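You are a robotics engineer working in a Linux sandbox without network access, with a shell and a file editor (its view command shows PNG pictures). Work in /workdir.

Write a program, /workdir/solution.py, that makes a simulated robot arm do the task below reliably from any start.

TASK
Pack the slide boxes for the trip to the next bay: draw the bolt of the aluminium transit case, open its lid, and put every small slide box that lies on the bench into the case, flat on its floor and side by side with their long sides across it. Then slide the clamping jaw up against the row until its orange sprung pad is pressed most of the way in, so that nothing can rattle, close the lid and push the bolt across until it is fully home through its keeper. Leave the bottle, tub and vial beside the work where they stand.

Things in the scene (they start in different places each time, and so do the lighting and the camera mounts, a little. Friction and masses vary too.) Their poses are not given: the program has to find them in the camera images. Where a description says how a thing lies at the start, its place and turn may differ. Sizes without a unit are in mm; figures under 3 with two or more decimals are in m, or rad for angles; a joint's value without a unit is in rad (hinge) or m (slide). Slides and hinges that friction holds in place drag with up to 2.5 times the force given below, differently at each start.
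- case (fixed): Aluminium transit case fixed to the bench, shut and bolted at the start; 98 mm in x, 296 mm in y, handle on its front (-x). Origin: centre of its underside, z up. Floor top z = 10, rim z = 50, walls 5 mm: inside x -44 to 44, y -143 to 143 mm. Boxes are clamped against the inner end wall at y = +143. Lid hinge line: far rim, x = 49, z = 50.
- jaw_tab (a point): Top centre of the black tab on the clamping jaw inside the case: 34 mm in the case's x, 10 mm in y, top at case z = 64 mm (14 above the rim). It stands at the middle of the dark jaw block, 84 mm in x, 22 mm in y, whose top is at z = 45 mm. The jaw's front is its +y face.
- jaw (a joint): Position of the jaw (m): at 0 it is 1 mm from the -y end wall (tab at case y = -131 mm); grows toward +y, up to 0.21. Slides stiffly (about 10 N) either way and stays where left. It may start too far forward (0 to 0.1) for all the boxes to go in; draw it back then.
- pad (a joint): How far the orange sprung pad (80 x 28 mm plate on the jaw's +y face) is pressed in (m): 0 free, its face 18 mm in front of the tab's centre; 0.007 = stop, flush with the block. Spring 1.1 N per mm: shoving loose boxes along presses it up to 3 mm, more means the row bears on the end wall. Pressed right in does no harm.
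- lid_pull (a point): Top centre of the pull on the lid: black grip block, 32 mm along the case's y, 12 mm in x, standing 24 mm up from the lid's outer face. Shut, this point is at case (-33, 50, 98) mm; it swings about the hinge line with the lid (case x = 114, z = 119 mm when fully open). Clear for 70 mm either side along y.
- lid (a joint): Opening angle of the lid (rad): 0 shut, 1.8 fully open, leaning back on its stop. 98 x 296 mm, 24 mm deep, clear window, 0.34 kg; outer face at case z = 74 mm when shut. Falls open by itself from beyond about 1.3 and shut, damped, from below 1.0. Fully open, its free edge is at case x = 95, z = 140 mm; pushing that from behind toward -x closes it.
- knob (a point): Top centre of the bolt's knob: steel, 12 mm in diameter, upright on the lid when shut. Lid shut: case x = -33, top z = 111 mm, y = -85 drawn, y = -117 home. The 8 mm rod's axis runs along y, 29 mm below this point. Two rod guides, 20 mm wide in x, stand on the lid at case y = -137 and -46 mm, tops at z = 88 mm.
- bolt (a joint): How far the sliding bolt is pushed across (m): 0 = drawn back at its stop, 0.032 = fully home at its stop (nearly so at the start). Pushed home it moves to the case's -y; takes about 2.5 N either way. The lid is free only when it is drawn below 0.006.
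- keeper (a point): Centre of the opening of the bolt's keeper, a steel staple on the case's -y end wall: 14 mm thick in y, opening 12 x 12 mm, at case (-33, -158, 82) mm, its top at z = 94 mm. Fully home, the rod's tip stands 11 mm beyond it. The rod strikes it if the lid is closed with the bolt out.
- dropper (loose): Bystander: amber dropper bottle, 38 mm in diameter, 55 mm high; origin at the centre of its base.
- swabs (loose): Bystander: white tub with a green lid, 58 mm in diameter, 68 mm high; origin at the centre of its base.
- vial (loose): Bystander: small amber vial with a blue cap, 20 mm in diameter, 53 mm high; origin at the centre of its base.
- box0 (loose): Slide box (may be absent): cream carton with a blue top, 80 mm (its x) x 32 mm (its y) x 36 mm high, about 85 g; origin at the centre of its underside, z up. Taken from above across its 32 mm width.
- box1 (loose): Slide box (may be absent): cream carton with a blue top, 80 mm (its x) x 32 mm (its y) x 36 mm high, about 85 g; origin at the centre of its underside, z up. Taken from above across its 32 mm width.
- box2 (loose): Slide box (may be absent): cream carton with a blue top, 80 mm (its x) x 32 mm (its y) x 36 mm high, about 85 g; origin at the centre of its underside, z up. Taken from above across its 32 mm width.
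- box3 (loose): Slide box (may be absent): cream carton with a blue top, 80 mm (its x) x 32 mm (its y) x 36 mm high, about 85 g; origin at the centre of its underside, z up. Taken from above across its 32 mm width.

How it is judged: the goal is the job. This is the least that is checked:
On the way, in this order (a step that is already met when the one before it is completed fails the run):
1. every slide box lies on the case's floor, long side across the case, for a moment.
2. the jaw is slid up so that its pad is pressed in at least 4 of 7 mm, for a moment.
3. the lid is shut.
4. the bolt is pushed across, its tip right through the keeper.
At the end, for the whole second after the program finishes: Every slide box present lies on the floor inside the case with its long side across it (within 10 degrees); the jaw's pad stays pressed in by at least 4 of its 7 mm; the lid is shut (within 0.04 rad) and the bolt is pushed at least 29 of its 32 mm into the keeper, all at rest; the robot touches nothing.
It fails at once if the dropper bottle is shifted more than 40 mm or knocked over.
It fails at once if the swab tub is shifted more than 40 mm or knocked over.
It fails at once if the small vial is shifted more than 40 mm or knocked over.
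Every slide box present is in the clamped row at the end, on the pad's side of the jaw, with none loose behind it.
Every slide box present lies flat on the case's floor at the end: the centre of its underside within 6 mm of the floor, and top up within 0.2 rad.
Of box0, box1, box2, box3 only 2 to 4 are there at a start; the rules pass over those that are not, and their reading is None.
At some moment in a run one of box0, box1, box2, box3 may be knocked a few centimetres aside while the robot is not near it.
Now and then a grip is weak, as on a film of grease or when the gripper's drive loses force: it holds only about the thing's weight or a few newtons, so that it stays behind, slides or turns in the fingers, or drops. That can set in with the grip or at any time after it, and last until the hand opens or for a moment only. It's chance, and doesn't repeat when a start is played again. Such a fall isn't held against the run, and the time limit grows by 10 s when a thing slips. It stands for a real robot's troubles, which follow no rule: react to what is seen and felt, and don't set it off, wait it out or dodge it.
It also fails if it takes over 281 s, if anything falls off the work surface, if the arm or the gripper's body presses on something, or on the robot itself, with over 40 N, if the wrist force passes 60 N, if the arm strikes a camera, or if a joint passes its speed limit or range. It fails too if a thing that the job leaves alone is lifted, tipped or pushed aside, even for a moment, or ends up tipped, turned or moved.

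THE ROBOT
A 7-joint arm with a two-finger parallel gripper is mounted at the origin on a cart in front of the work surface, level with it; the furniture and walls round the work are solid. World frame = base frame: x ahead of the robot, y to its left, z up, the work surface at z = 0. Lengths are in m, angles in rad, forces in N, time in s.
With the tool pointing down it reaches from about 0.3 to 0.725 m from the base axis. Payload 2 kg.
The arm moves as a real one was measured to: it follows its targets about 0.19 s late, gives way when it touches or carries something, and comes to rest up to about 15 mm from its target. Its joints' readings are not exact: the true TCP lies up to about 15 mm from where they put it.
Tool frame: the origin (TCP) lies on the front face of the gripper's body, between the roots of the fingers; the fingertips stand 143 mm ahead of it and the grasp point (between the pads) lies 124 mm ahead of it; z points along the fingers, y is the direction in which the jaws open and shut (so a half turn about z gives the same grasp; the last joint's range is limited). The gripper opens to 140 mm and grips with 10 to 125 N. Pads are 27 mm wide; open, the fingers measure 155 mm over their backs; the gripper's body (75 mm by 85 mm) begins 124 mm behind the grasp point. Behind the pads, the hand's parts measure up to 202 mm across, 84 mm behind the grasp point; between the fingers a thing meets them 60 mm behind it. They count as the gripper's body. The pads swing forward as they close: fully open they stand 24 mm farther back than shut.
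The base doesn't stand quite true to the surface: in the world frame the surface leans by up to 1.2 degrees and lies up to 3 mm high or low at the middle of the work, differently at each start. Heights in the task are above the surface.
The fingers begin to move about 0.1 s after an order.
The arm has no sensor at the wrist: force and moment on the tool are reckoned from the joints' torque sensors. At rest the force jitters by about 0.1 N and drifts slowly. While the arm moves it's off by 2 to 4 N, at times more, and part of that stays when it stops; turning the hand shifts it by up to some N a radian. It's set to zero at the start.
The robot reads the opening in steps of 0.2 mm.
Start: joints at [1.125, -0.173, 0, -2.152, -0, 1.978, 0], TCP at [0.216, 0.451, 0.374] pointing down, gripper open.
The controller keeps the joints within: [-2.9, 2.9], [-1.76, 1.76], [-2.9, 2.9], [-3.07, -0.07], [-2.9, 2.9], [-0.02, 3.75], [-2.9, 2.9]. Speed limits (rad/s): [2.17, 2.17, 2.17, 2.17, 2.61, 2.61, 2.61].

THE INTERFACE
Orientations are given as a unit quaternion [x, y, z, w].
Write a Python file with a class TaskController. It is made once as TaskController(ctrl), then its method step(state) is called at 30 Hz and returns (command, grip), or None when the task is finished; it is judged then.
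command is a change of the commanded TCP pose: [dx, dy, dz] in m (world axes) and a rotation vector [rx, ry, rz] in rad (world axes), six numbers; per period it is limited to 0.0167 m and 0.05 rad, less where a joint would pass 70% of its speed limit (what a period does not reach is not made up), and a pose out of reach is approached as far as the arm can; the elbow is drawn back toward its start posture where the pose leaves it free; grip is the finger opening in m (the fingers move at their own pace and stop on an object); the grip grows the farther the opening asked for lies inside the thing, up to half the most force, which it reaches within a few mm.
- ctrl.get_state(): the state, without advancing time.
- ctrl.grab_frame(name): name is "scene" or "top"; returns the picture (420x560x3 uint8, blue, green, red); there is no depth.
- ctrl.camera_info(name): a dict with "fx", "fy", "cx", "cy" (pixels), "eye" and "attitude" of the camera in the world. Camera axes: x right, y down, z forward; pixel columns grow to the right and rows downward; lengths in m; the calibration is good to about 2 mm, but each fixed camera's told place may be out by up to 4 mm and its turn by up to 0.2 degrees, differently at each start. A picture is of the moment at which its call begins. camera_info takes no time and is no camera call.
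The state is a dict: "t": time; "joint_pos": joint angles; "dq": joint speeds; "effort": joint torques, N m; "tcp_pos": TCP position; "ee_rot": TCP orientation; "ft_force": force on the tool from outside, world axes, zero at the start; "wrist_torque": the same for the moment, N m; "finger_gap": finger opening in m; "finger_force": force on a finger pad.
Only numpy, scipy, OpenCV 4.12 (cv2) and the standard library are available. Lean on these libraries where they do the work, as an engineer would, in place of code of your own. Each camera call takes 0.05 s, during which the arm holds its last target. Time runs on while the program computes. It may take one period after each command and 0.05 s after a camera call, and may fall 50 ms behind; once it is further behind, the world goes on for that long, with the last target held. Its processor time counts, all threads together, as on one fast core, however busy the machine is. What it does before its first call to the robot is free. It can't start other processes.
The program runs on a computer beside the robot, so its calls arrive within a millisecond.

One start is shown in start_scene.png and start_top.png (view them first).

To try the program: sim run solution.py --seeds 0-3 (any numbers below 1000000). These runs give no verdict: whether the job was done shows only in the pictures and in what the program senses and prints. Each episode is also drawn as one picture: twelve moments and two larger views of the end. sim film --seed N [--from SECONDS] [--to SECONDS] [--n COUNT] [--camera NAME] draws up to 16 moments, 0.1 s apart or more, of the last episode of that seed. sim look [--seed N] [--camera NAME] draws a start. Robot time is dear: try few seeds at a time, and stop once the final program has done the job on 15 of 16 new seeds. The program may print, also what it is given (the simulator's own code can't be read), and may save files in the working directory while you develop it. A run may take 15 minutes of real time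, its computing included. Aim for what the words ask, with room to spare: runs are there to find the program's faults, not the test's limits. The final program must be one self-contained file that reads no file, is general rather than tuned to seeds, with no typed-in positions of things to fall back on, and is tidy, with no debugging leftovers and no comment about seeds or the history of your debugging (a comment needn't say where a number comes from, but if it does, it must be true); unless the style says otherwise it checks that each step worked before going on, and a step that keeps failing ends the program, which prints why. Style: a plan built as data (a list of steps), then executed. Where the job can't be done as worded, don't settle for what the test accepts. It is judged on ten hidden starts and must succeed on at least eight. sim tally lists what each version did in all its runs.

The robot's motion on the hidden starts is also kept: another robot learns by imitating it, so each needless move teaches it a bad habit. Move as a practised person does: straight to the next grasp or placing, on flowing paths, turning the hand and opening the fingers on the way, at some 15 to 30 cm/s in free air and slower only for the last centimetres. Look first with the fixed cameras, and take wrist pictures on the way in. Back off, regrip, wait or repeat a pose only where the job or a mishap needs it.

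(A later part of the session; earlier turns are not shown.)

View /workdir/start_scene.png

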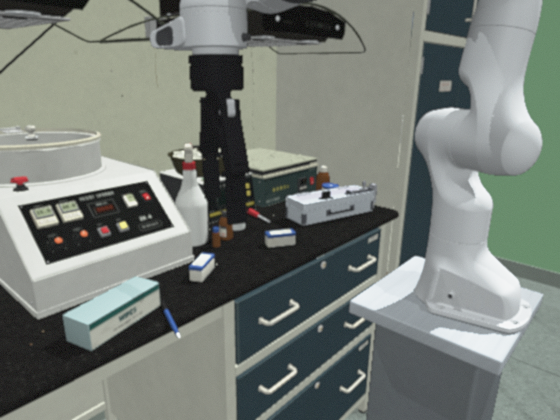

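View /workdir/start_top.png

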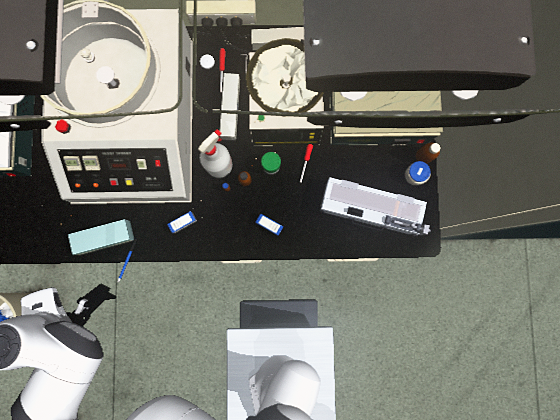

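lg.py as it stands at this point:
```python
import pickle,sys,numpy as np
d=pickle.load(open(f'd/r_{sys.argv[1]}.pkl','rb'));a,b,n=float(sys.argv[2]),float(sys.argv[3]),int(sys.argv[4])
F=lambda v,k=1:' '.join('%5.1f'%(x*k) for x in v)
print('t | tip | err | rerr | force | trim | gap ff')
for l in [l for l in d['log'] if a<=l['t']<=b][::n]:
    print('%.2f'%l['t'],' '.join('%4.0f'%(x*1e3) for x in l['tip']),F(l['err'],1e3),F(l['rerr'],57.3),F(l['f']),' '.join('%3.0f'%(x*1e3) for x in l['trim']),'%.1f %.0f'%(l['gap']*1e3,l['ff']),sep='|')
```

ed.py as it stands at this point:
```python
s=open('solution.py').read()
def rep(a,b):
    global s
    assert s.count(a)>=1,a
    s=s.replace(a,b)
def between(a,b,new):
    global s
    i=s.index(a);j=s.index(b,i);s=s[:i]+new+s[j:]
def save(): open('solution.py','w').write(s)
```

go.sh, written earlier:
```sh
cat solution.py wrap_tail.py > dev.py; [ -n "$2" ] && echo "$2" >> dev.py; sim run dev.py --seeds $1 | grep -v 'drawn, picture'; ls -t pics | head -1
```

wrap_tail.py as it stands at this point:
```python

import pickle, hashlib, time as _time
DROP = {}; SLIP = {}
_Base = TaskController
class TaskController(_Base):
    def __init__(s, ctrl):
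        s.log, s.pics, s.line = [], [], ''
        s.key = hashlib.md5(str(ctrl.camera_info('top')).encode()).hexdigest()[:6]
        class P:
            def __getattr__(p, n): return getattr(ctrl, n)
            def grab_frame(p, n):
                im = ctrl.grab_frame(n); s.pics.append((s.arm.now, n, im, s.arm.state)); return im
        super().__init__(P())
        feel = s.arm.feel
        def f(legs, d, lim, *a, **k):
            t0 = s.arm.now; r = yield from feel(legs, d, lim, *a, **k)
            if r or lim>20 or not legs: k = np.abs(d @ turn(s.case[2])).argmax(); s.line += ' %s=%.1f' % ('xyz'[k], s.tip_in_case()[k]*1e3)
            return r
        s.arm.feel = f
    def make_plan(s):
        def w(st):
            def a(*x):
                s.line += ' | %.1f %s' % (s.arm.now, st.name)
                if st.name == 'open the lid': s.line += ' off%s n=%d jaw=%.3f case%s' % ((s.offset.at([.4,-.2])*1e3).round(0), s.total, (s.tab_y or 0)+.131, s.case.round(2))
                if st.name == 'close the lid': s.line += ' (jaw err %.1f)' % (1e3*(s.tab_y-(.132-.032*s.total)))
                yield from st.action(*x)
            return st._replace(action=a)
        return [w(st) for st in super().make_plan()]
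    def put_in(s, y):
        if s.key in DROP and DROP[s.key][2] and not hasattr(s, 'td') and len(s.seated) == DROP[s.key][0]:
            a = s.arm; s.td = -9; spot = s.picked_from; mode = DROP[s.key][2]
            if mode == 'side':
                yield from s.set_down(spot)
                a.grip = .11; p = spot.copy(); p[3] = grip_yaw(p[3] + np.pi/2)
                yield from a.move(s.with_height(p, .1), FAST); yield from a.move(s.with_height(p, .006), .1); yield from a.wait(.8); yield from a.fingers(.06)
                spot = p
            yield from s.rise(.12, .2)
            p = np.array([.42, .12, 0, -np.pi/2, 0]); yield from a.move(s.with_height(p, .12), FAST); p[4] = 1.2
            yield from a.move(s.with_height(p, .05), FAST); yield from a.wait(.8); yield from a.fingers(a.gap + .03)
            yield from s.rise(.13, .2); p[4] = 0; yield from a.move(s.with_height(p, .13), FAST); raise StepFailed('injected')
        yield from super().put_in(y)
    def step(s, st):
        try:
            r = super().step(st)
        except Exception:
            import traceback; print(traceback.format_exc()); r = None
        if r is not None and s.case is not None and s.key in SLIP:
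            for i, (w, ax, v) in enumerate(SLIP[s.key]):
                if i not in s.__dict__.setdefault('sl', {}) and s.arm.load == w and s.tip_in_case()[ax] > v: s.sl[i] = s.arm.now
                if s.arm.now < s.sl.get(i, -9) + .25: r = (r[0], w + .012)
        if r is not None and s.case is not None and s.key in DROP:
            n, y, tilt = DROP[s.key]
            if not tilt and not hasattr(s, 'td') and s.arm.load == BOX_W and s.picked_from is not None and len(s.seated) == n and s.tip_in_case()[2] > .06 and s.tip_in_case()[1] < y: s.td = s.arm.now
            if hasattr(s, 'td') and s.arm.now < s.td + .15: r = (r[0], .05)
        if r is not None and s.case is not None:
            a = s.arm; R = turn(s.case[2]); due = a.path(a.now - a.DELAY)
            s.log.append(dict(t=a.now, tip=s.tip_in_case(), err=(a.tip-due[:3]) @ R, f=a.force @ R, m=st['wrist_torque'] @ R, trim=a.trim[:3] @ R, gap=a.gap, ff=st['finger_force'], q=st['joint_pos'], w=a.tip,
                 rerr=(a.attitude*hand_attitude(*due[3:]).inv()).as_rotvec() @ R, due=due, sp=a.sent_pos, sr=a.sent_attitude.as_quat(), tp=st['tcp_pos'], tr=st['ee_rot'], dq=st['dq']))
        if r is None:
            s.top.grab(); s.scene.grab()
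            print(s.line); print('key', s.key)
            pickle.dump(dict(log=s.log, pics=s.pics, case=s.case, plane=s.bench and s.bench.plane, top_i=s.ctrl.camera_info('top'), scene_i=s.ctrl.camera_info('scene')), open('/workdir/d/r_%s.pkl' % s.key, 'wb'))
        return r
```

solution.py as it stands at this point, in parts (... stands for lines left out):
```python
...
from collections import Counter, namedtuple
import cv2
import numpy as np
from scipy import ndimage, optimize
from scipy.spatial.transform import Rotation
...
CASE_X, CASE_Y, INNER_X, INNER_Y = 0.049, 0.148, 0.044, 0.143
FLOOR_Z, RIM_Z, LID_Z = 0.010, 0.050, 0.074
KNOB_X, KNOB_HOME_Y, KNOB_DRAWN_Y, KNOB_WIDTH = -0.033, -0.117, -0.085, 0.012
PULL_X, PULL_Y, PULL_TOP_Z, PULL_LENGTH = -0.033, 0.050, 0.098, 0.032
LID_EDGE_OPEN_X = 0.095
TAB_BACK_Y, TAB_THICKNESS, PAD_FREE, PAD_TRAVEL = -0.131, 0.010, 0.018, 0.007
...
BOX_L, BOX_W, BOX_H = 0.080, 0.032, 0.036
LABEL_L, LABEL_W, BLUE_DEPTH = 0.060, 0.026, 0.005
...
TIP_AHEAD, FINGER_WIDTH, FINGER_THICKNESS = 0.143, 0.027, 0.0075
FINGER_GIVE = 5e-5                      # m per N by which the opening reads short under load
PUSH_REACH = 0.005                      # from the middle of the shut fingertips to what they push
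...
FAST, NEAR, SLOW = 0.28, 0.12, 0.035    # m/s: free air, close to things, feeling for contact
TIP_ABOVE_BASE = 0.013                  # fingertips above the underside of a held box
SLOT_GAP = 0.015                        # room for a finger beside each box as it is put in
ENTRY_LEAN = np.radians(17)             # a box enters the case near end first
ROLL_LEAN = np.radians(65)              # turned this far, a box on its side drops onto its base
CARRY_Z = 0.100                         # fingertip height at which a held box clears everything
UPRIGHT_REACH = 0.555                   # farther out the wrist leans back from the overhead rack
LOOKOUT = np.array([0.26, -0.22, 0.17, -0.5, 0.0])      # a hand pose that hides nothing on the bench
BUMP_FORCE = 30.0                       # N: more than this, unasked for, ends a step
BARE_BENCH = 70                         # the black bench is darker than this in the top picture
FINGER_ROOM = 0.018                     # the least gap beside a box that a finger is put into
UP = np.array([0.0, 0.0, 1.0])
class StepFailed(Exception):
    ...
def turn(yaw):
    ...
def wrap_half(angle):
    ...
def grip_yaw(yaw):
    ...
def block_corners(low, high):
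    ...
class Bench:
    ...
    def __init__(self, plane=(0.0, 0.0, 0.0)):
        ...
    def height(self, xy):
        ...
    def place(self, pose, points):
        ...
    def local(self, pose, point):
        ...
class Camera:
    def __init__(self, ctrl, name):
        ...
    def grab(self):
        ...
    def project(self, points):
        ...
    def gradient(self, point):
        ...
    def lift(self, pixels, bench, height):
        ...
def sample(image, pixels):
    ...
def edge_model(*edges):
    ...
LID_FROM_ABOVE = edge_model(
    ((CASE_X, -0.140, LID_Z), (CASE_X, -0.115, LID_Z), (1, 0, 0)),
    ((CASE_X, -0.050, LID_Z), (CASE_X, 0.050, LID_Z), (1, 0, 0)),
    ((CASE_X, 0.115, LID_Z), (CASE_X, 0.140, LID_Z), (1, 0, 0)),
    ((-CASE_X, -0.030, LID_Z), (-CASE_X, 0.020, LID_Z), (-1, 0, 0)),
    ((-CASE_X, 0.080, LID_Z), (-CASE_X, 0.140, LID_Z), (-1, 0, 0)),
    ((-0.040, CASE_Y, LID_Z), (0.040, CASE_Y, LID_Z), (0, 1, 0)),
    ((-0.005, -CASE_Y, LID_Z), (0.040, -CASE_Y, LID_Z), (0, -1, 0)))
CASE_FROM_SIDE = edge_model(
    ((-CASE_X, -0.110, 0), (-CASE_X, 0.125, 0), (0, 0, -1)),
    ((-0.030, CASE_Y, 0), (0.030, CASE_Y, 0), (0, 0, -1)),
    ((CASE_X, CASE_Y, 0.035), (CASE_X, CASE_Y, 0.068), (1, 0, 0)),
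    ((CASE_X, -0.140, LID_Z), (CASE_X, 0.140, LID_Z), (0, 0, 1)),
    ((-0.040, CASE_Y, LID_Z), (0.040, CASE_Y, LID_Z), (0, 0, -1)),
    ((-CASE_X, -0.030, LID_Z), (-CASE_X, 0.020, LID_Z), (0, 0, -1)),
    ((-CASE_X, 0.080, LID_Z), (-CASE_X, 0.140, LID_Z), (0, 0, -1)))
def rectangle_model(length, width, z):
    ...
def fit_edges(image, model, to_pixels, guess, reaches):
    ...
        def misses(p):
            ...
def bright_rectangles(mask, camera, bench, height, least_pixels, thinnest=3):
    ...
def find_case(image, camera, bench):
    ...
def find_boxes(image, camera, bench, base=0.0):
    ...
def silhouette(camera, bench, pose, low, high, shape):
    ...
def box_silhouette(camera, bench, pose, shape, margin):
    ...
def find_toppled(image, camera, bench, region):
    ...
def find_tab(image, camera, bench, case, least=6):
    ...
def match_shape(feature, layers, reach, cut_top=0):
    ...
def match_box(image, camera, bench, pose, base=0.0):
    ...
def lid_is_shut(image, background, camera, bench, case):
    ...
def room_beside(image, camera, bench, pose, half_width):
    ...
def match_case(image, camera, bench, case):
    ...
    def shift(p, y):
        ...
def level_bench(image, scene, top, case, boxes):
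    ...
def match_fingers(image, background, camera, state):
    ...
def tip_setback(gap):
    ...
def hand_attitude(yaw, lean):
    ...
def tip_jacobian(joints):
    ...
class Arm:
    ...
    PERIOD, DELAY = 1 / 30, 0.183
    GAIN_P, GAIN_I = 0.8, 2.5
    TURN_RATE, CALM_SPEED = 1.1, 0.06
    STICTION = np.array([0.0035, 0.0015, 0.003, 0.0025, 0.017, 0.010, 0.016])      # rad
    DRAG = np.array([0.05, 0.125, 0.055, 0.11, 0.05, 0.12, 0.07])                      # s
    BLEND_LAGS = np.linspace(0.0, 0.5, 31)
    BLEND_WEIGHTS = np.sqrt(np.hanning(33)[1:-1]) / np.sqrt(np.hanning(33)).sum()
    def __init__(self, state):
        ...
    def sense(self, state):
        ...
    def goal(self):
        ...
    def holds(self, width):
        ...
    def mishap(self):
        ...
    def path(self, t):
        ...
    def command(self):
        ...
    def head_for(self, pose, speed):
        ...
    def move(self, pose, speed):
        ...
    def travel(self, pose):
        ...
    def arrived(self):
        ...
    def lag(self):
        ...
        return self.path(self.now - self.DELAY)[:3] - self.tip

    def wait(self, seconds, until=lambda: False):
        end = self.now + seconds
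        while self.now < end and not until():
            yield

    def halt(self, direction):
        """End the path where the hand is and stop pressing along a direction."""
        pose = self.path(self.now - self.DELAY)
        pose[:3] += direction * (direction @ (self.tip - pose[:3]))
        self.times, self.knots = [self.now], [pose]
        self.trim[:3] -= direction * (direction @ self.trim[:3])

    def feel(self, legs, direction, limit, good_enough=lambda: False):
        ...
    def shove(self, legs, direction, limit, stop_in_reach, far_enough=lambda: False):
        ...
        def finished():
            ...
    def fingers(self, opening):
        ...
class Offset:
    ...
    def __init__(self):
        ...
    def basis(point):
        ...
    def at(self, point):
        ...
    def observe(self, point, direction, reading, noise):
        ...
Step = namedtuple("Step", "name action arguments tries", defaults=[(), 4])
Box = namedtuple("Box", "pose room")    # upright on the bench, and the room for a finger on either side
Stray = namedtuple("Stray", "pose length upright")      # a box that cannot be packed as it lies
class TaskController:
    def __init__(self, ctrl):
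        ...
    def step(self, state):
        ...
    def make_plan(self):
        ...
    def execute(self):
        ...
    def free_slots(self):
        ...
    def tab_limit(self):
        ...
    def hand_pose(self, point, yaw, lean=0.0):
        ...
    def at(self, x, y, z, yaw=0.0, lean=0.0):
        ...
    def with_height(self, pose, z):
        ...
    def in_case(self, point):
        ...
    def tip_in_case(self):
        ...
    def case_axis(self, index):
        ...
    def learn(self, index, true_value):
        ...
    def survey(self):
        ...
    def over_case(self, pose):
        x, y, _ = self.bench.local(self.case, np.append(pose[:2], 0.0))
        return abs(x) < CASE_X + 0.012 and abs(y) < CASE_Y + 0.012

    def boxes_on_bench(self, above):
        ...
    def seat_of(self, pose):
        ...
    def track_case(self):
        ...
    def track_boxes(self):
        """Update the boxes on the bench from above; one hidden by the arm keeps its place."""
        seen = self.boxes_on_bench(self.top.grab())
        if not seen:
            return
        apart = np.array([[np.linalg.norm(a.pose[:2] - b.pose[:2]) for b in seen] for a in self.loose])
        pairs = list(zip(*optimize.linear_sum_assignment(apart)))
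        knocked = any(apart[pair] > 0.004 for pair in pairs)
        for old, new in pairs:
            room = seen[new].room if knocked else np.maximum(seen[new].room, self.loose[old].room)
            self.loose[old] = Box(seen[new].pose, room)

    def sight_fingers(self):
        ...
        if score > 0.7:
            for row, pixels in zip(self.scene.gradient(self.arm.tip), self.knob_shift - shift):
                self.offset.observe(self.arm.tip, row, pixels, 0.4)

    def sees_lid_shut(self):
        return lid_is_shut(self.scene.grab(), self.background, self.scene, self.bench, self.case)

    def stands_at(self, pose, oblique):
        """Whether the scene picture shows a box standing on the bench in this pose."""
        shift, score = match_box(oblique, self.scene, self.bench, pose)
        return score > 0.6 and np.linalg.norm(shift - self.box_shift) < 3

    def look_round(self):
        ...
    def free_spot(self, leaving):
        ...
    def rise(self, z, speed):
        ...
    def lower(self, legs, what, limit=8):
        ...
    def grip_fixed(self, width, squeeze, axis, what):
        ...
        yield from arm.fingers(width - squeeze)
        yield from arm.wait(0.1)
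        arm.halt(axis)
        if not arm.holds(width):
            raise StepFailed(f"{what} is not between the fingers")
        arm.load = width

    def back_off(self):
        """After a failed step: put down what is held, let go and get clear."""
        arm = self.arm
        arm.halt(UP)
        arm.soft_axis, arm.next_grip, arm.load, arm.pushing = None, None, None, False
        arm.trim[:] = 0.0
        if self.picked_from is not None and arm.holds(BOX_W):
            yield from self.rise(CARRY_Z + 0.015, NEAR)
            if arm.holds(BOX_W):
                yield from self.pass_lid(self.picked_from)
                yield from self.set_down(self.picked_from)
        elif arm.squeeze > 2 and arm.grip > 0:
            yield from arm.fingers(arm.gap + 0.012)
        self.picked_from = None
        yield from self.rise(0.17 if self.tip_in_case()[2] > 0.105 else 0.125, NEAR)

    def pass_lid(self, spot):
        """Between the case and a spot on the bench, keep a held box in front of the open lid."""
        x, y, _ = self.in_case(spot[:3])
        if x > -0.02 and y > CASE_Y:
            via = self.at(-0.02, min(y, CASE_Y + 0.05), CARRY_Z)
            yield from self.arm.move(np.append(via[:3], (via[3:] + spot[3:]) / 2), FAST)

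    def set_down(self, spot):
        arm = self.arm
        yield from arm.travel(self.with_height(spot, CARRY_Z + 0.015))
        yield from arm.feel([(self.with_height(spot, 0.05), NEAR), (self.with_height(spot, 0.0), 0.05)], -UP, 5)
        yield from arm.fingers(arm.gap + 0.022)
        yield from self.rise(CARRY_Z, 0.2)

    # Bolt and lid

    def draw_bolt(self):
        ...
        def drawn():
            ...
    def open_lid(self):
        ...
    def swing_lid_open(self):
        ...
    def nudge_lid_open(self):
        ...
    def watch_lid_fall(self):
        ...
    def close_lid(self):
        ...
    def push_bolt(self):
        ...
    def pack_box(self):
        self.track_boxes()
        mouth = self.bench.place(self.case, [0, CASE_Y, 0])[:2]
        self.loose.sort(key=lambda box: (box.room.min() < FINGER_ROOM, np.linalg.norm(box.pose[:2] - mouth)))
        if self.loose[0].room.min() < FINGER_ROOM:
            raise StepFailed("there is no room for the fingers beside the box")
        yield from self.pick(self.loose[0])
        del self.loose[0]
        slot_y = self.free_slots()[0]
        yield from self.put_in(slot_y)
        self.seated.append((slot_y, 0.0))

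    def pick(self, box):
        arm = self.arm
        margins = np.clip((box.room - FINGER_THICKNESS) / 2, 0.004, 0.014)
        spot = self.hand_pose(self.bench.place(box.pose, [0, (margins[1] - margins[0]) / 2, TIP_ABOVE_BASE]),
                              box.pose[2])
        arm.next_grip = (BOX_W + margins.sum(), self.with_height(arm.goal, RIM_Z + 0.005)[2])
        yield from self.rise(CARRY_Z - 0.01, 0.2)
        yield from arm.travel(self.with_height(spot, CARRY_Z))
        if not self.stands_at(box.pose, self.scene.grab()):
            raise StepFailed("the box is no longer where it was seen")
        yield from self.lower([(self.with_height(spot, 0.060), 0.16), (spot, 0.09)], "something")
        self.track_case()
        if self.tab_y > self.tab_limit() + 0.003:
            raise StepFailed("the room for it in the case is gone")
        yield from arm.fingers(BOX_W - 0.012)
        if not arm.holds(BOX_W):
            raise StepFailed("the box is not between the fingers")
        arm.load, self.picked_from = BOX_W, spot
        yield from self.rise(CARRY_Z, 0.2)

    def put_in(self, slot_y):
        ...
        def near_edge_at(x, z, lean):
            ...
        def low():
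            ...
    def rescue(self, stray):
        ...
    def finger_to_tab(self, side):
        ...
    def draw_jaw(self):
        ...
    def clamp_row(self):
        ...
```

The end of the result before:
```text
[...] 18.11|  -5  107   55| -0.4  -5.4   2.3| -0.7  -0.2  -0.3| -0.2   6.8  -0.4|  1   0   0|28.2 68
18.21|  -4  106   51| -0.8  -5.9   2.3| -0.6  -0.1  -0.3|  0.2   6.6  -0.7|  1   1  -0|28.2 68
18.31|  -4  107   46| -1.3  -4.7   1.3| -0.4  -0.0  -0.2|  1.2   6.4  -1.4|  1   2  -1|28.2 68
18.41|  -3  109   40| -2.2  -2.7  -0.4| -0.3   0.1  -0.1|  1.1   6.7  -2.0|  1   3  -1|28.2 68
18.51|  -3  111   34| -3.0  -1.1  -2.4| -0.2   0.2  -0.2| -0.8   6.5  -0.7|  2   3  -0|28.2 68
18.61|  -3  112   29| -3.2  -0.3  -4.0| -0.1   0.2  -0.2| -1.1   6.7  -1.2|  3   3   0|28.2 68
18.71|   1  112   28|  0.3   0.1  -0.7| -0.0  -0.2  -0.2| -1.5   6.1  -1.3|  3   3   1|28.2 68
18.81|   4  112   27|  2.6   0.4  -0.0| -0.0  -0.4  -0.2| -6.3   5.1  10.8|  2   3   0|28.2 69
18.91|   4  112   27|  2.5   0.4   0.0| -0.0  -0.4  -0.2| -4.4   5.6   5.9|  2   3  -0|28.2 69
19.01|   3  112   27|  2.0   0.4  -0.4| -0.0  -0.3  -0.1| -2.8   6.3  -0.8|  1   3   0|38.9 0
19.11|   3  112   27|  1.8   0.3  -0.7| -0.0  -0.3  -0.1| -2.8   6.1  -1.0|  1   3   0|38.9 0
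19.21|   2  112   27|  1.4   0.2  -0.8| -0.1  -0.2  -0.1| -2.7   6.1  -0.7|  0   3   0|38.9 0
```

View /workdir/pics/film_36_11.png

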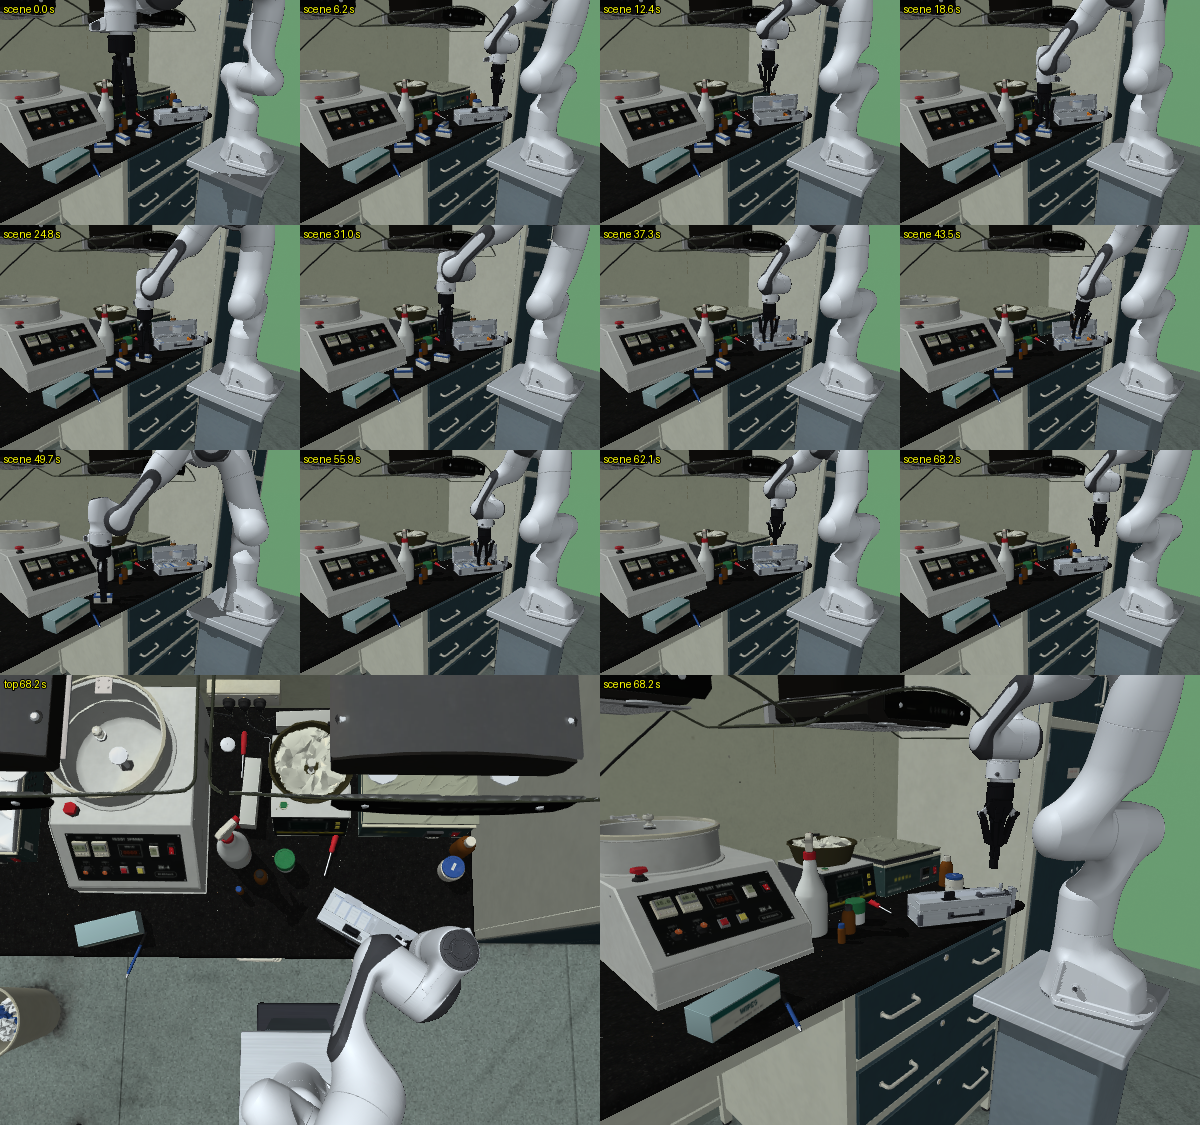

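```bash
cd /workdir; python3 lg.py 7efacb 40.3 41.2 1; python3 lg.py 8dc6e3 26.3 26.9 1
```

```text
t | tip | err | rerr | force | trim | gap ff
40.33|-188  443   67|  2.6  -0.7  23.9|  0.3  -0.7  -0.3| -1.7   4.3   3.4| -3  -1 -16|20.0 0
40.36|-191  442   58| -0.0  -2.5  14.8|  0.1  -0.4  -0.2| -2.1   4.2   2.3| -3  -1 -17|20.0 0
40.39|-194  440   49| -3.0  -4.6   4.4| -0.2  -0.0  -0.1| -3.1   3.8  -1.0| -3  -1 -17|20.0 0
40.42|-196  437   40| -5.8  -6.7  -5.9| -0.6   0.4  -0.1| -3.9   4.5  -2.8| -3  -0 -17|20.0 0
40.46|-196  440   39| -5.8  -4.0  -8.3| -0.4   0.5  -0.1| -2.8  11.0   2.5| -3  -0 -17|20.0 0
40.49|-195  442   40| -4.7  -1.6  -8.5| -0.2   0.4  -0.1| -3.5   4.6  -0.7| -3  -0 -16|20.0 0
40.52|-194  444   41| -3.8  -0.4  -9.7| -0.1   0.3  -0.1| -3.4   5.2  -1.3| -3  -0 -16|20.0 0
40.56|-193  445   42| -2.7   0.6 -11.1|  0.0   0.3  -0.1| -3.4   5.2  -1.5| -2  -0 -16|20.0 0
40.59|-192  445   44| -1.6   1.1 -12.5|  0.0   0.2  -0.1| -3.3   5.3  -2.1| -2  -0 -15|20.0 0
40.62|-191  445   46| -0.6   1.1 -13.6| -0.0   0.2  -0.1| -3.2   4.5  -2.1| -2  -0 -15|20.0 0
40.66|-190  445   49|  0.4   0.7 -14.4| -0.1   0.2  -0.2| -2.7   5.2  -2.0| -2  -0 -15|20.0 0
40.69|-189  444   52|  1.2   0.1 -14.7| -0.2   0.2  -0.2| -3.0   4.7  -2.6| -2  -0 -14|20.0 0
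40.73|-189  444   57|  2.0  -0.5 -14.4| -0.3   0.2  -0.2| -2.6   5.2  -3.1| -2  -0 -14|20.0 0
40.76|-188  443   61|  2.5  -0.8 -13.6| -0.4   0.2  -0.2| -2.0   5.8  -3.3| -3  -0 -14|20.0 0
40.79|-188  443   67|  2.8  -0.8 -12.4| -0.4   0.1  -0.2| -1.3   4.7  -3.5| -3  -0 -14|20.0 0
40.83|-188  444   72|  2.9  -0.6 -10.9| -0.4   0.1  -0.2| -2.1   4.2  -1.3| -3  -0 -13|20.0 0
40.86|-188  444   78|  2.7  -0.3  -9.2| -0.3   0.1  -0.2| -2.1   4.6  -0.7| -3  -0 -13|20.0 0
40.89|-188  444   83|  2.3   0.1  -7.7| -0.2   0.0  -0.2| -1.9   5.1   0.8| -3  -0 -13|20.0 0
40.92|-189  445   89|  1.9   0.4  -6.3| -0.1  -0.0  -0.2| -1.4   4.9   0.1| -3  -0 -13|20.0 0
40.96|-189  445   94|  1.3   0.6  -5.3| -0.0  -0.1  -0.2| -1.4   5.3  -0.6| -3  -0 -13|20.0 0
40.99|-190  444   98|  0.7   0.4  -4.8| -0.0  -0.1  -0.2| -1.2   6.0   0.3| -3  -0 -12|20.0 0
41.02|-190  443  102|  0.2  -0.0  -4.6| -0.0  -0.1  -0.2| -3.1   5.4  -0.4| -3  -0 -12|20.0 0
41.06|-190  441  105| -0.0  -0.4  -4.7| -0.1  -0.1  -0.2| -3.9   6.1   0.1| -3  -0 -12|20.0 0
41.09|-190  439  108| -0.0  -0.5  -5.1| -0.2  -0.0  -0.2| -4.2   6.5   0.0| -3  -0 -12|20.0 0
41.12|-190  436  111|  0.3  -0.3  -5.6| -0.2   0.0  -0.2| -4.0   6.5   0.3| -3  -0 -12|20.0 0
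41.16|-189  433  113|  0.7   0.0  -6.2| -0.3   0.0  -0.2| -3.5   6.3   0.9| -3  -0 -12|20.0 0
41.19|-188  429  114|  1.2   0.6  -7.0| -0.3   0.1  -0.1| -4.4   7.2   0.3| -3  -0 -12|20.0 0
t | tip | err | rerr | force | trim | gap ff
26.31|-138  272   76|  8.7  -0.1  33.9|  0.4  -1.1  -0.3| -1.2  -3.4   5.9| -3  -0 -12|20.0 0
26.34|-139  270   73|  7.4  -1.4  30.5|  0.3  -1.0  -0.3| -0.3  -2.5   5.9| -4  -0 -14|20.0 0
26.38|-141  269   66|  5.2  -2.8  23.9|  0.3  -0.9  -0.3| -0.4  -2.9   5.3| -4  -0 -16|20.0 0
26.41|-145  267   58|  2.0  -4.6  14.8|  0.1  -0.6  -0.2| -0.7  -2.6   2.6| -4   0 -17|20.0 0
26.44|-148  265   48| -1.8  -6.5   4.6| -0.2  -0.2  -0.1| -0.5  -0.7  -0.6| -4   1 -17|20.0 0
26.48|-152  263   39| -5.7  -8.3  -5.6| -0.5   0.3   0.0|-13.4 -13.8  49.9| -4   1 -17|20.0 41
26.51|-150  265   40| -3.9  -6.7  -6.3| -0.4   0.2   0.1| -2.1   0.2   2.4| -4   1 -17|20.0 0
26.54|-150  267   41| -2.9  -5.0  -7.4| -0.3   0.2   0.1| -0.6  -0.7   0.3| -4   1 -16|20.0 0
26.57|-149  268   41| -2.4  -3.9  -9.2| -0.2   0.1   0.1| -1.4  -0.7  -1.6| -4   1 -16|20.0 0
26.61|-149  269   42| -1.9  -3.0 -11.0| -0.2   0.1   0.0| -1.0  -0.8  -1.0| -4   2 -16|20.0 0
26.64|-148  270   43| -1.5  -2.2 -12.5| -0.1   0.1   0.0| -1.1  -0.7  -1.2| -4   2 -16|20.0 0
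26.68|-148  270   45| -1.1  -1.8 -13.8| -0.2   0.2   0.0| -1.0  -1.2  -1.4| -4   2 -15|20.0 0
26.71|-147  270   48| -0.8  -1.5 -14.6| -0.3   0.3   0.0| -1.1  -0.8  -2.1| -4   2 -15|20.0 0
26.74|-147  270   51| -0.4  -1.4 -14.9| -0.3   0.3  -0.0| -0.5   0.3  -1.9| -4   2 -15|20.0 0
26.77|-147  270   56|  0.0  -1.3 -14.6| -0.4   0.4  -0.0|  0.1   0.5  -1.4| -4   2 -14|20.0 0
26.81|-146  271   60|  0.6  -1.2 -13.7| -0.4   0.4  -0.0| -0.3  -0.0  -0.2| -4   2 -14|20.0 0
26.84|-146  271   66|  1.1  -1.1 -12.4| -0.4   0.3  -0.1| -0.2  -0.0  -0.5| -4   2 -14|20.0 0
26.88|-145  271   71|  1.6  -0.9 -10.9| -0.4   0.3  -0.1|  0.0  -0.3  -0.8| -4   2 -13|20.0 0
```

```bash
cd /workdir; python3 - <<'E'
from ed import *
rep('''    def halt(self, direction):''','''    def brake(self):
        """Drop the rest of the path and come smoothly to rest."""
        pose = np.array([np.interp(self.now, self.times, k) for k in np.transpose(self.knots)])
        past = sum(t < self.now for t in self.times)
        self.times, self.knots = self.times[:past] + [self.now], self.knots[:past] + [pose]

    def halt(self, direction):''')
between("    def back_off(self):","    def pass_lid(",'''    def back_off(self):
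        """After a failed step: stop, put down what is held, let go and get clear."""
        arm, spot = self.arm, self.picked_from
        arm.soft_axis, arm.next_grip, arm.load, arm.pushing = None, None, None, False
        self.picked_from = None
        strain = np.linalg.norm(arm.force)
        if strain > BUMP_FORCE / 2:
            arm.halt(arm.force / strain)
            arm.trim[:] = 0.0
        else:
            arm.brake()
        if spot is not None and arm.holds(BOX_W):
            yield from self.rise(CARRY_Z + 0.015, NEAR)
            yield from arm.wait(0.4)
            if arm.holds(BOX_W):
                yield from self.pass_lid(spot)
                yield from self.set_down(spot)
            return
        if arm.squeeze > 2 and arm.grip > 0:
            yield from arm.fingers(arm.gap + 0.012)
        if not self.over_case(arm.tip):
            yield from self.rise(CARRY_Z, NEAR)
        else:
            yield from self.rise(0.17 if self.tip_in_case()[2] > 0.11 else 0.125, NEAR)
        if spot is not None and self.stands_at(self.loose[0].pose, self.scene.grab(), 1.5):
            self.in_doubt = False       # the box stayed behind and can be taken again as it is

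''')
rep("def stands_at(self, pose, oblique):","def stands_at(self, pose, oblique, pixels=3.0):")
rep("np.linalg.norm(shift - self.box_shift) < 3","np.linalg.norm(shift - self.box_shift) < pixels")
rep("self.scene.grab(), 1.5):","self.scene.grab()):");rep(", pixels=3.0):","):");rep("self.box_shift) < pixels","self.box_shift) < 3")
rep('''        del self.loose[0]
''','')
rep('''        self.seated.append((slot_y, 0.0))''','''        del self.loose[0]
        self.seated.append((slot_y, 0.0))''')
rep('''        return abs(x) < CASE_X + 0.012 and abs(y) < CASE_Y + 0.012''','''        return abs(x) < CASE_X + 0.012 and abs(y) < CASE_Y + 0.012''')
rep('''        if not self.over_case(arm.tip):
            yield from self.rise(CARRY_Z, NEAR)
        else:
            yield from self.rise(0.17 if self.tip_in_case()[2] > 0.11 else 0.125, NEAR)
''','''        _, y, z = self.tip_in_case()
        yield from self.rise(CARRY_Z if y > CASE_Y else 0.17 if z > 0.11 else 0.125, NEAR)
''')
rep('''        """Update the boxes on the bench from above; one hidden by the arm keeps its place."""
        seen = self.boxes_on_bench(self.top.grab())
''','''        """Update the boxes on the bench from above; one hidden by the arm keeps its place."""
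        if self.tip_in_case()[1] > CASE_Y:
            return
        seen = self.boxes_on_bench(self.top.grab())
''')
rep('''        if self.tip_in_case()[1] > CASE_Y:
            return
        seen''','''        seen''')
rep('''        knocked = any(apart[pair] > 0.004 for pair in pairs)''','''        knocked = any(apart[pair] > 0.008 for pair in pairs)''')
rep('''        yield from arm.travel(self.with_height(spot, CARRY_Z))
        if not self.stands_at''','''        yield from arm.travel(self.with_height(spot, CARRY_Z))
        if not self.stands_at''')
save()
s=open('wrap_tail.py').read()
s=s.replace("    def step(s, st):",'''    def clamp_row(s):
        yield from super().clamp_row()
        if s.key in CREEP:
            a = s.arm; yield from a.travel(LOOKOUT); yield from a.wait(1.)
            for k in range(3):
                ims = np.mean([s.top.grab() for _ in range(4)], 0); s.scene.grab()
                ys = np.arange(s.tab_y - .015, s.tab_y + .03, .0005)
                g = np.stack(np.broadcast_arrays(np.linspace(-.035, .035, 40)[None], ys[:, None], .042), -1)
                o = np.clip(sample(ims[..., 2] - ims[..., 0], s.top.project(s.bench.place(s.case, g))).mean(1), 0, None)
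                gr = sample(ims.min(2), s.top.project(s.bench.place(s.case, g))).mean(1)[:38]
                print('creep t=%.1f orange area %.2f centre %.2f block centre %.2f' % (a.now, o.sum()*.5/200, 1e3*(o@ys)/o.sum(), 1e3*(gr@ys[:38])/gr.sum()))
                yield from a.wait(6.)
    def step(s, st):''').replace("SLIP = {}","SLIP = {}; CREEP = []")
open('wrap_tail.py','w').write(s)
E
sh go.sh 1,4 "SLIP={'cde6ce':[(KNOB_WIDTH,1,-.1),(PULL_LENGTH,0,.022)],'cf5dee':[(PULL_LENGTH,0,-.015)]}; CREEP=['cf5dee']"
```

```text
seed 1: ran (16.9 s, 0.13 s of it while the program computed)
  peaks (forces smoothed over 0.04 s; joint_speed as a share of its limit): {'wrist_N': 20.5, 'joint_speed': 0.38}
  printed:
    5.9 s, draw the bolt: it slipped out of the fingers
    9.3 s, draw the bolt: the bolt did not reach its stop
    12.8 s, draw the bolt: the bolt did not reach its stop
    15.3 s, draw the bolt: the knob is not between the fingers
    Stopped: could not draw the bolt in 4 tries (the knob is not between the fingers).
     | 0.0 survey the bench | 0.3 draw the bolt | 6.1 draw the bolt y=-93.6 | 9.7 draw the bolt y=-103.4 | 13.2 draw the bolt
    key cde6ce
seed 4: ran (65.33 s, 0.21 s of it while the program computed)
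  peaks (forces smoothed over 0.04 s; joint_speed as a share of its limit): {'wrist_N': 29.2, 'joint_speed': 0.5}
  printed:
    /workdir/dev.py:1222: RuntimeWarning: invalid value encountered in scalar divide
      print('creep t=%.1f orange area %.2f centre %.2f block centre %.2f' % (a.now, o.sum()*.5/200, 1e3*(o@ys)/o.sum(), 1e3*(gr@ys[:38])/gr.sum()))
    10.5 s, open the lid: it slipped out of the fingers
    creep t=38.7 orange area 0.00 centre nan block centre 63.99
    creep t=44.8 orange area 0.00 centre nan block centre 64.00
    creep t=50.8 orange area 0.00 centre nan block centre 63.98
    Done: the boxes are clamped and the case is shut and bolted.
     | 0.0 survey the bench | 0.3 draw the bolt y=-79.6 | 6.7 open the lid off[  7. -10.  -2.] n=2 jaw=0.051 case[ 0.44 -0.2  -0.5 ] | 10.8 open the lid off[  7. -11.  -2.] n=2 jaw=0.051 case[ 0.44 -0.2  -0.5 ] | 15.2 pack box 1 x=-6.2 z=21.8 | 23.0 pack box 2 x=-7.5 z=20.2 | 31.8 clamp the row y=58.8 | 56.8 close the lid (jaw err 0.8) | 60.2 push the bolt home y=-104.4
    key cf5dee
2 run
film_38_4.png
```

```bash
cd /workdir; python3 lg.py cde6ce 5.2 9.5 3; python3 - <<'E'
import pickle,cv2,numpy as np
d=pickle.load(open('d/r_cf5dee.pkl','rb'));P=[p for p in d['pics'] if p[1]=='top']
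a=np.mean([p[2] for p in P if 38<p[0]<40],0).astype(np.uint8);b=np.mean([p[2] for p in P if 50<p[0]<52],0).astype(np.uint8);c=[p for p in P if 23<p[0]<32][1][2]
cv2.imwrite('d/a.png',np.vstack([cv2.resize(x[180:270,285:415],None,fx=7,fy=7,interpolation=cv2.INTER_CUBIC) for x in(c,a,b)]))
E
```

View /workdir/d/a.png

```text
t | tip | err | rerr | force | trim | gap ff
5.22| -33 -110   98|  0.1  -0.3  -0.8|  0.2  -0.5   0.2|  0.7  -0.3  -0.5|  0   1   3|7.6 61
5.32| -33 -110   98|  0.1  -0.5  -0.9|  0.1  -0.4   0.3|  0.1  -0.1   0.6|  0   1   3|7.6 61
5.42| -33 -110   98|  0.2  -1.8  -0.9| -0.2  -0.2   0.2| -1.0  -1.1   2.1| -0   1   4|7.6 61
5.52| -32 -110   98|  0.4  -4.8  -0.9| -0.6  -0.0   0.2| -2.1  -2.4   3.7| -0   2   4|7.6 61
5.62| -32 -107   98|  0.5  -7.4  -0.7| -0.6   0.1   0.1| -3.8  -3.3   2.7|  0   3   4|7.6 61
5.72| -32 -102   98|  0.6  -8.0  -0.6| -0.5   0.3   0.1| -4.7  -3.9   2.9| -0   4   4|7.6 61
5.82| -32  -94   98|  0.7  -6.8  -0.4| -0.4   0.5   0.1| -3.9  -4.2   3.0| -0   5   4|7.6 61
5.92| -32  -83   97|  0.8  -2.8  -0.7| -0.2   0.6   0.2| -1.5   0.8   0.6| -0   5   4|21.5 0
6.02| -30  -71   97|  2.7   4.8  -0.6|  0.1   0.6   0.4| -1.2   1.5  -0.1| -0   5   4|24.0 0
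6.12| -30  -62   97|  3.3   9.1  -0.4|  0.3   0.5   0.4|  0.0   2.1   0.1| -1   3   4|24.0 0
6.22| -31  -61   98|  1.7   6.8  -0.7|  0.4   0.5   0.2| -1.0   1.9  -0.3| -2   2   4|4.7 0
6.32| -32  -65  101|  1.1   0.1  -0.7|  0.2   0.3   0.1| -2.1   1.9  -1.2| -2   1   4|27.0 0
6.42| -32  -68  108|  1.0  -3.7  -0.6|  0.1  -0.1  -0.0| -1.9   1.3  -1.1| -2   2   5|49.3 0
6.52| -34  -67  118| -1.0  -1.9  -0.4|  0.2  -0.0   0.2|  0.1   1.5  -1.4| -2   2   5|50.1 0
6.62| -34  -68  132| -1.5   1.6   1.1|  0.2  -0.0   0.4|  0.9   3.4  -0.7| -2   2   5|50.1 0
6.72| -33  -73  144| -0.0   3.3   3.5|  0.2  -0.3   0.0|  0.3   3.0   1.1| -2   2   4|50.1 0
6.82| -33  -80  150| -0.0   1.9   3.8|  0.2  -0.5  -0.5|  1.4   3.5   1.0| -2   1   4|50.1 0
6.97| -37  -91  147| -4.2  -0.9   2.8|  0.2  -0.3  -0.7|  2.0   3.2   1.3| -1   1   3|50.1 0
7.07| -39  -95  141| -5.6  -0.4   2.2|  0.2   0.1  -0.5|  2.3   1.6   1.3| -1   1   3|50.1 0
7.17| -37  -98  133| -4.0   0.6   0.0|  0.0   0.2  -0.3|  0.7   1.9   0.3|  0   1   3|50.1 0
7.27| -35 -100  125| -2.0   1.0  -2.0| -0.1   0.3  -0.2|  0.6   0.9   0.4|  0   1   3|50.1 0
7.37| -34 -102  117| -0.8   0.6  -2.2| -0.1   0.3  -0.2|  0.3   0.7   1.6|  1   1   3|50.1 0
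7.47| -33 -104  111| -0.1  -0.3  -0.8| -0.1   0.3  -0.2| -0.7   0.5   0.8|  1   1   3|50.1 0
7.57| -33 -104  106| -0.1  -0.7   0.4| -0.1   0.3  -0.2| -1.0   0.9   1.3|  1   1   3|50.1 0
7.67| -34 -104  101| -0.6  -0.1   0.6| -0.1   0.3  -0.2|  0.4   0.9   0.6|  1   1   3|50.1 0
7.77| -34 -103   98| -0.8   0.7   0.6| -0.1   0.3  -0.1|  0.8   1.4   1.5|  0   1   3|50.1 0
7.87| -34 -103   98| -0.9   0.9   1.0| -0.0   0.3  -0.1|  0.8   1.5   1.8|  0   1   3|40.8 0
7.97| -34 -103   98| -1.1   0.5   0.9|  0.0   0.3  -0.2|  1.5   1.0   1.7|  0   1   3|25.9 0
8.07| -33 -104   98| -0.2  -0.2   1.0|  0.0   0.1  -0.3|  5.2   3.1   1.0|  0   1   2|11.2 8
8.17| -33 -104   98| -0.0  -0.0   1.2|  0.1   0.0  -0.3|  0.1   0.8   5.1|  0   1   2|7.4 62
8.27| -33 -104   98| -0.0  -0.0   1.1|  0.1   0.0  -0.3| -0.3   1.1   5.3|  0   1   2|7.4 62
8.37| -33 -104   98|  0.0  -0.0   1.1|  0.2   0.0  -0.3| -0.2   1.0   5.8| -0   1   2|7.4 62
8.47| -33 -104   98|  0.0   0.0   1.1|  0.2  -0.0  -0.3| -0.4   0.7   5.8|  0   1   1|7.4 62
8.57| -33 -104   98|  0.0  -0.4   1.1|  0.2  -0.0  -0.3| -0.7  -0.3   5.6|  0   1   1|7.4 62
8.67| -33 -103   98|  0.1  -2.2   1.0|  0.1   0.0   0.0| -0.8  -1.6   5.1|  0   1   1|7.4 62
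8.77| -33 -103   98|  0.2  -5.2   0.9| -0.2   0.1   0.4| -0.9  -2.1   5.0|  0   2   1|7.4 62
8.87| -33  -98   98|  0.2  -6.5   0.6| -0.2   0.1   0.5| -2.0  -3.1   5.5|  0   3   1|7.4 62
8.97| -33  -94   98|  0.1  -8.6   0.4| -0.5   0.1   0.4| -1.5  -7.0   3.0| -0   4   1|7.4 62
9.07| -33  -94   98|  0.2 -13.7   0.3| -0.9  -0.0   0.3| -1.8  -9.6   3.4|  0   6   1|7.4 62
9.17| -33  -94   98|  0.3 -17.8   0.3| -1.1  -0.1   0.2| -1.7 -13.4   3.2|  0   9   0|7.4 62
9.27| -32  -94   98|  0.3 -21.2   0.3| -1.3  -0.2   0.1| -1.9 -16.1   2.8| -0  13   0|7.4 62
9.37| -32  -93   98|  0.3   0.2   0.3| -1.5  -0.2   0.1| -2.4 -19.6   2.9| -0  -0  -0|7.4 62
9.47| -33  -92   98| -0.4   2.0  -0.4| -1.2  -0.1  -0.2|  0.6   0.7   1.0| -0  -0  -0|18.7 0
```

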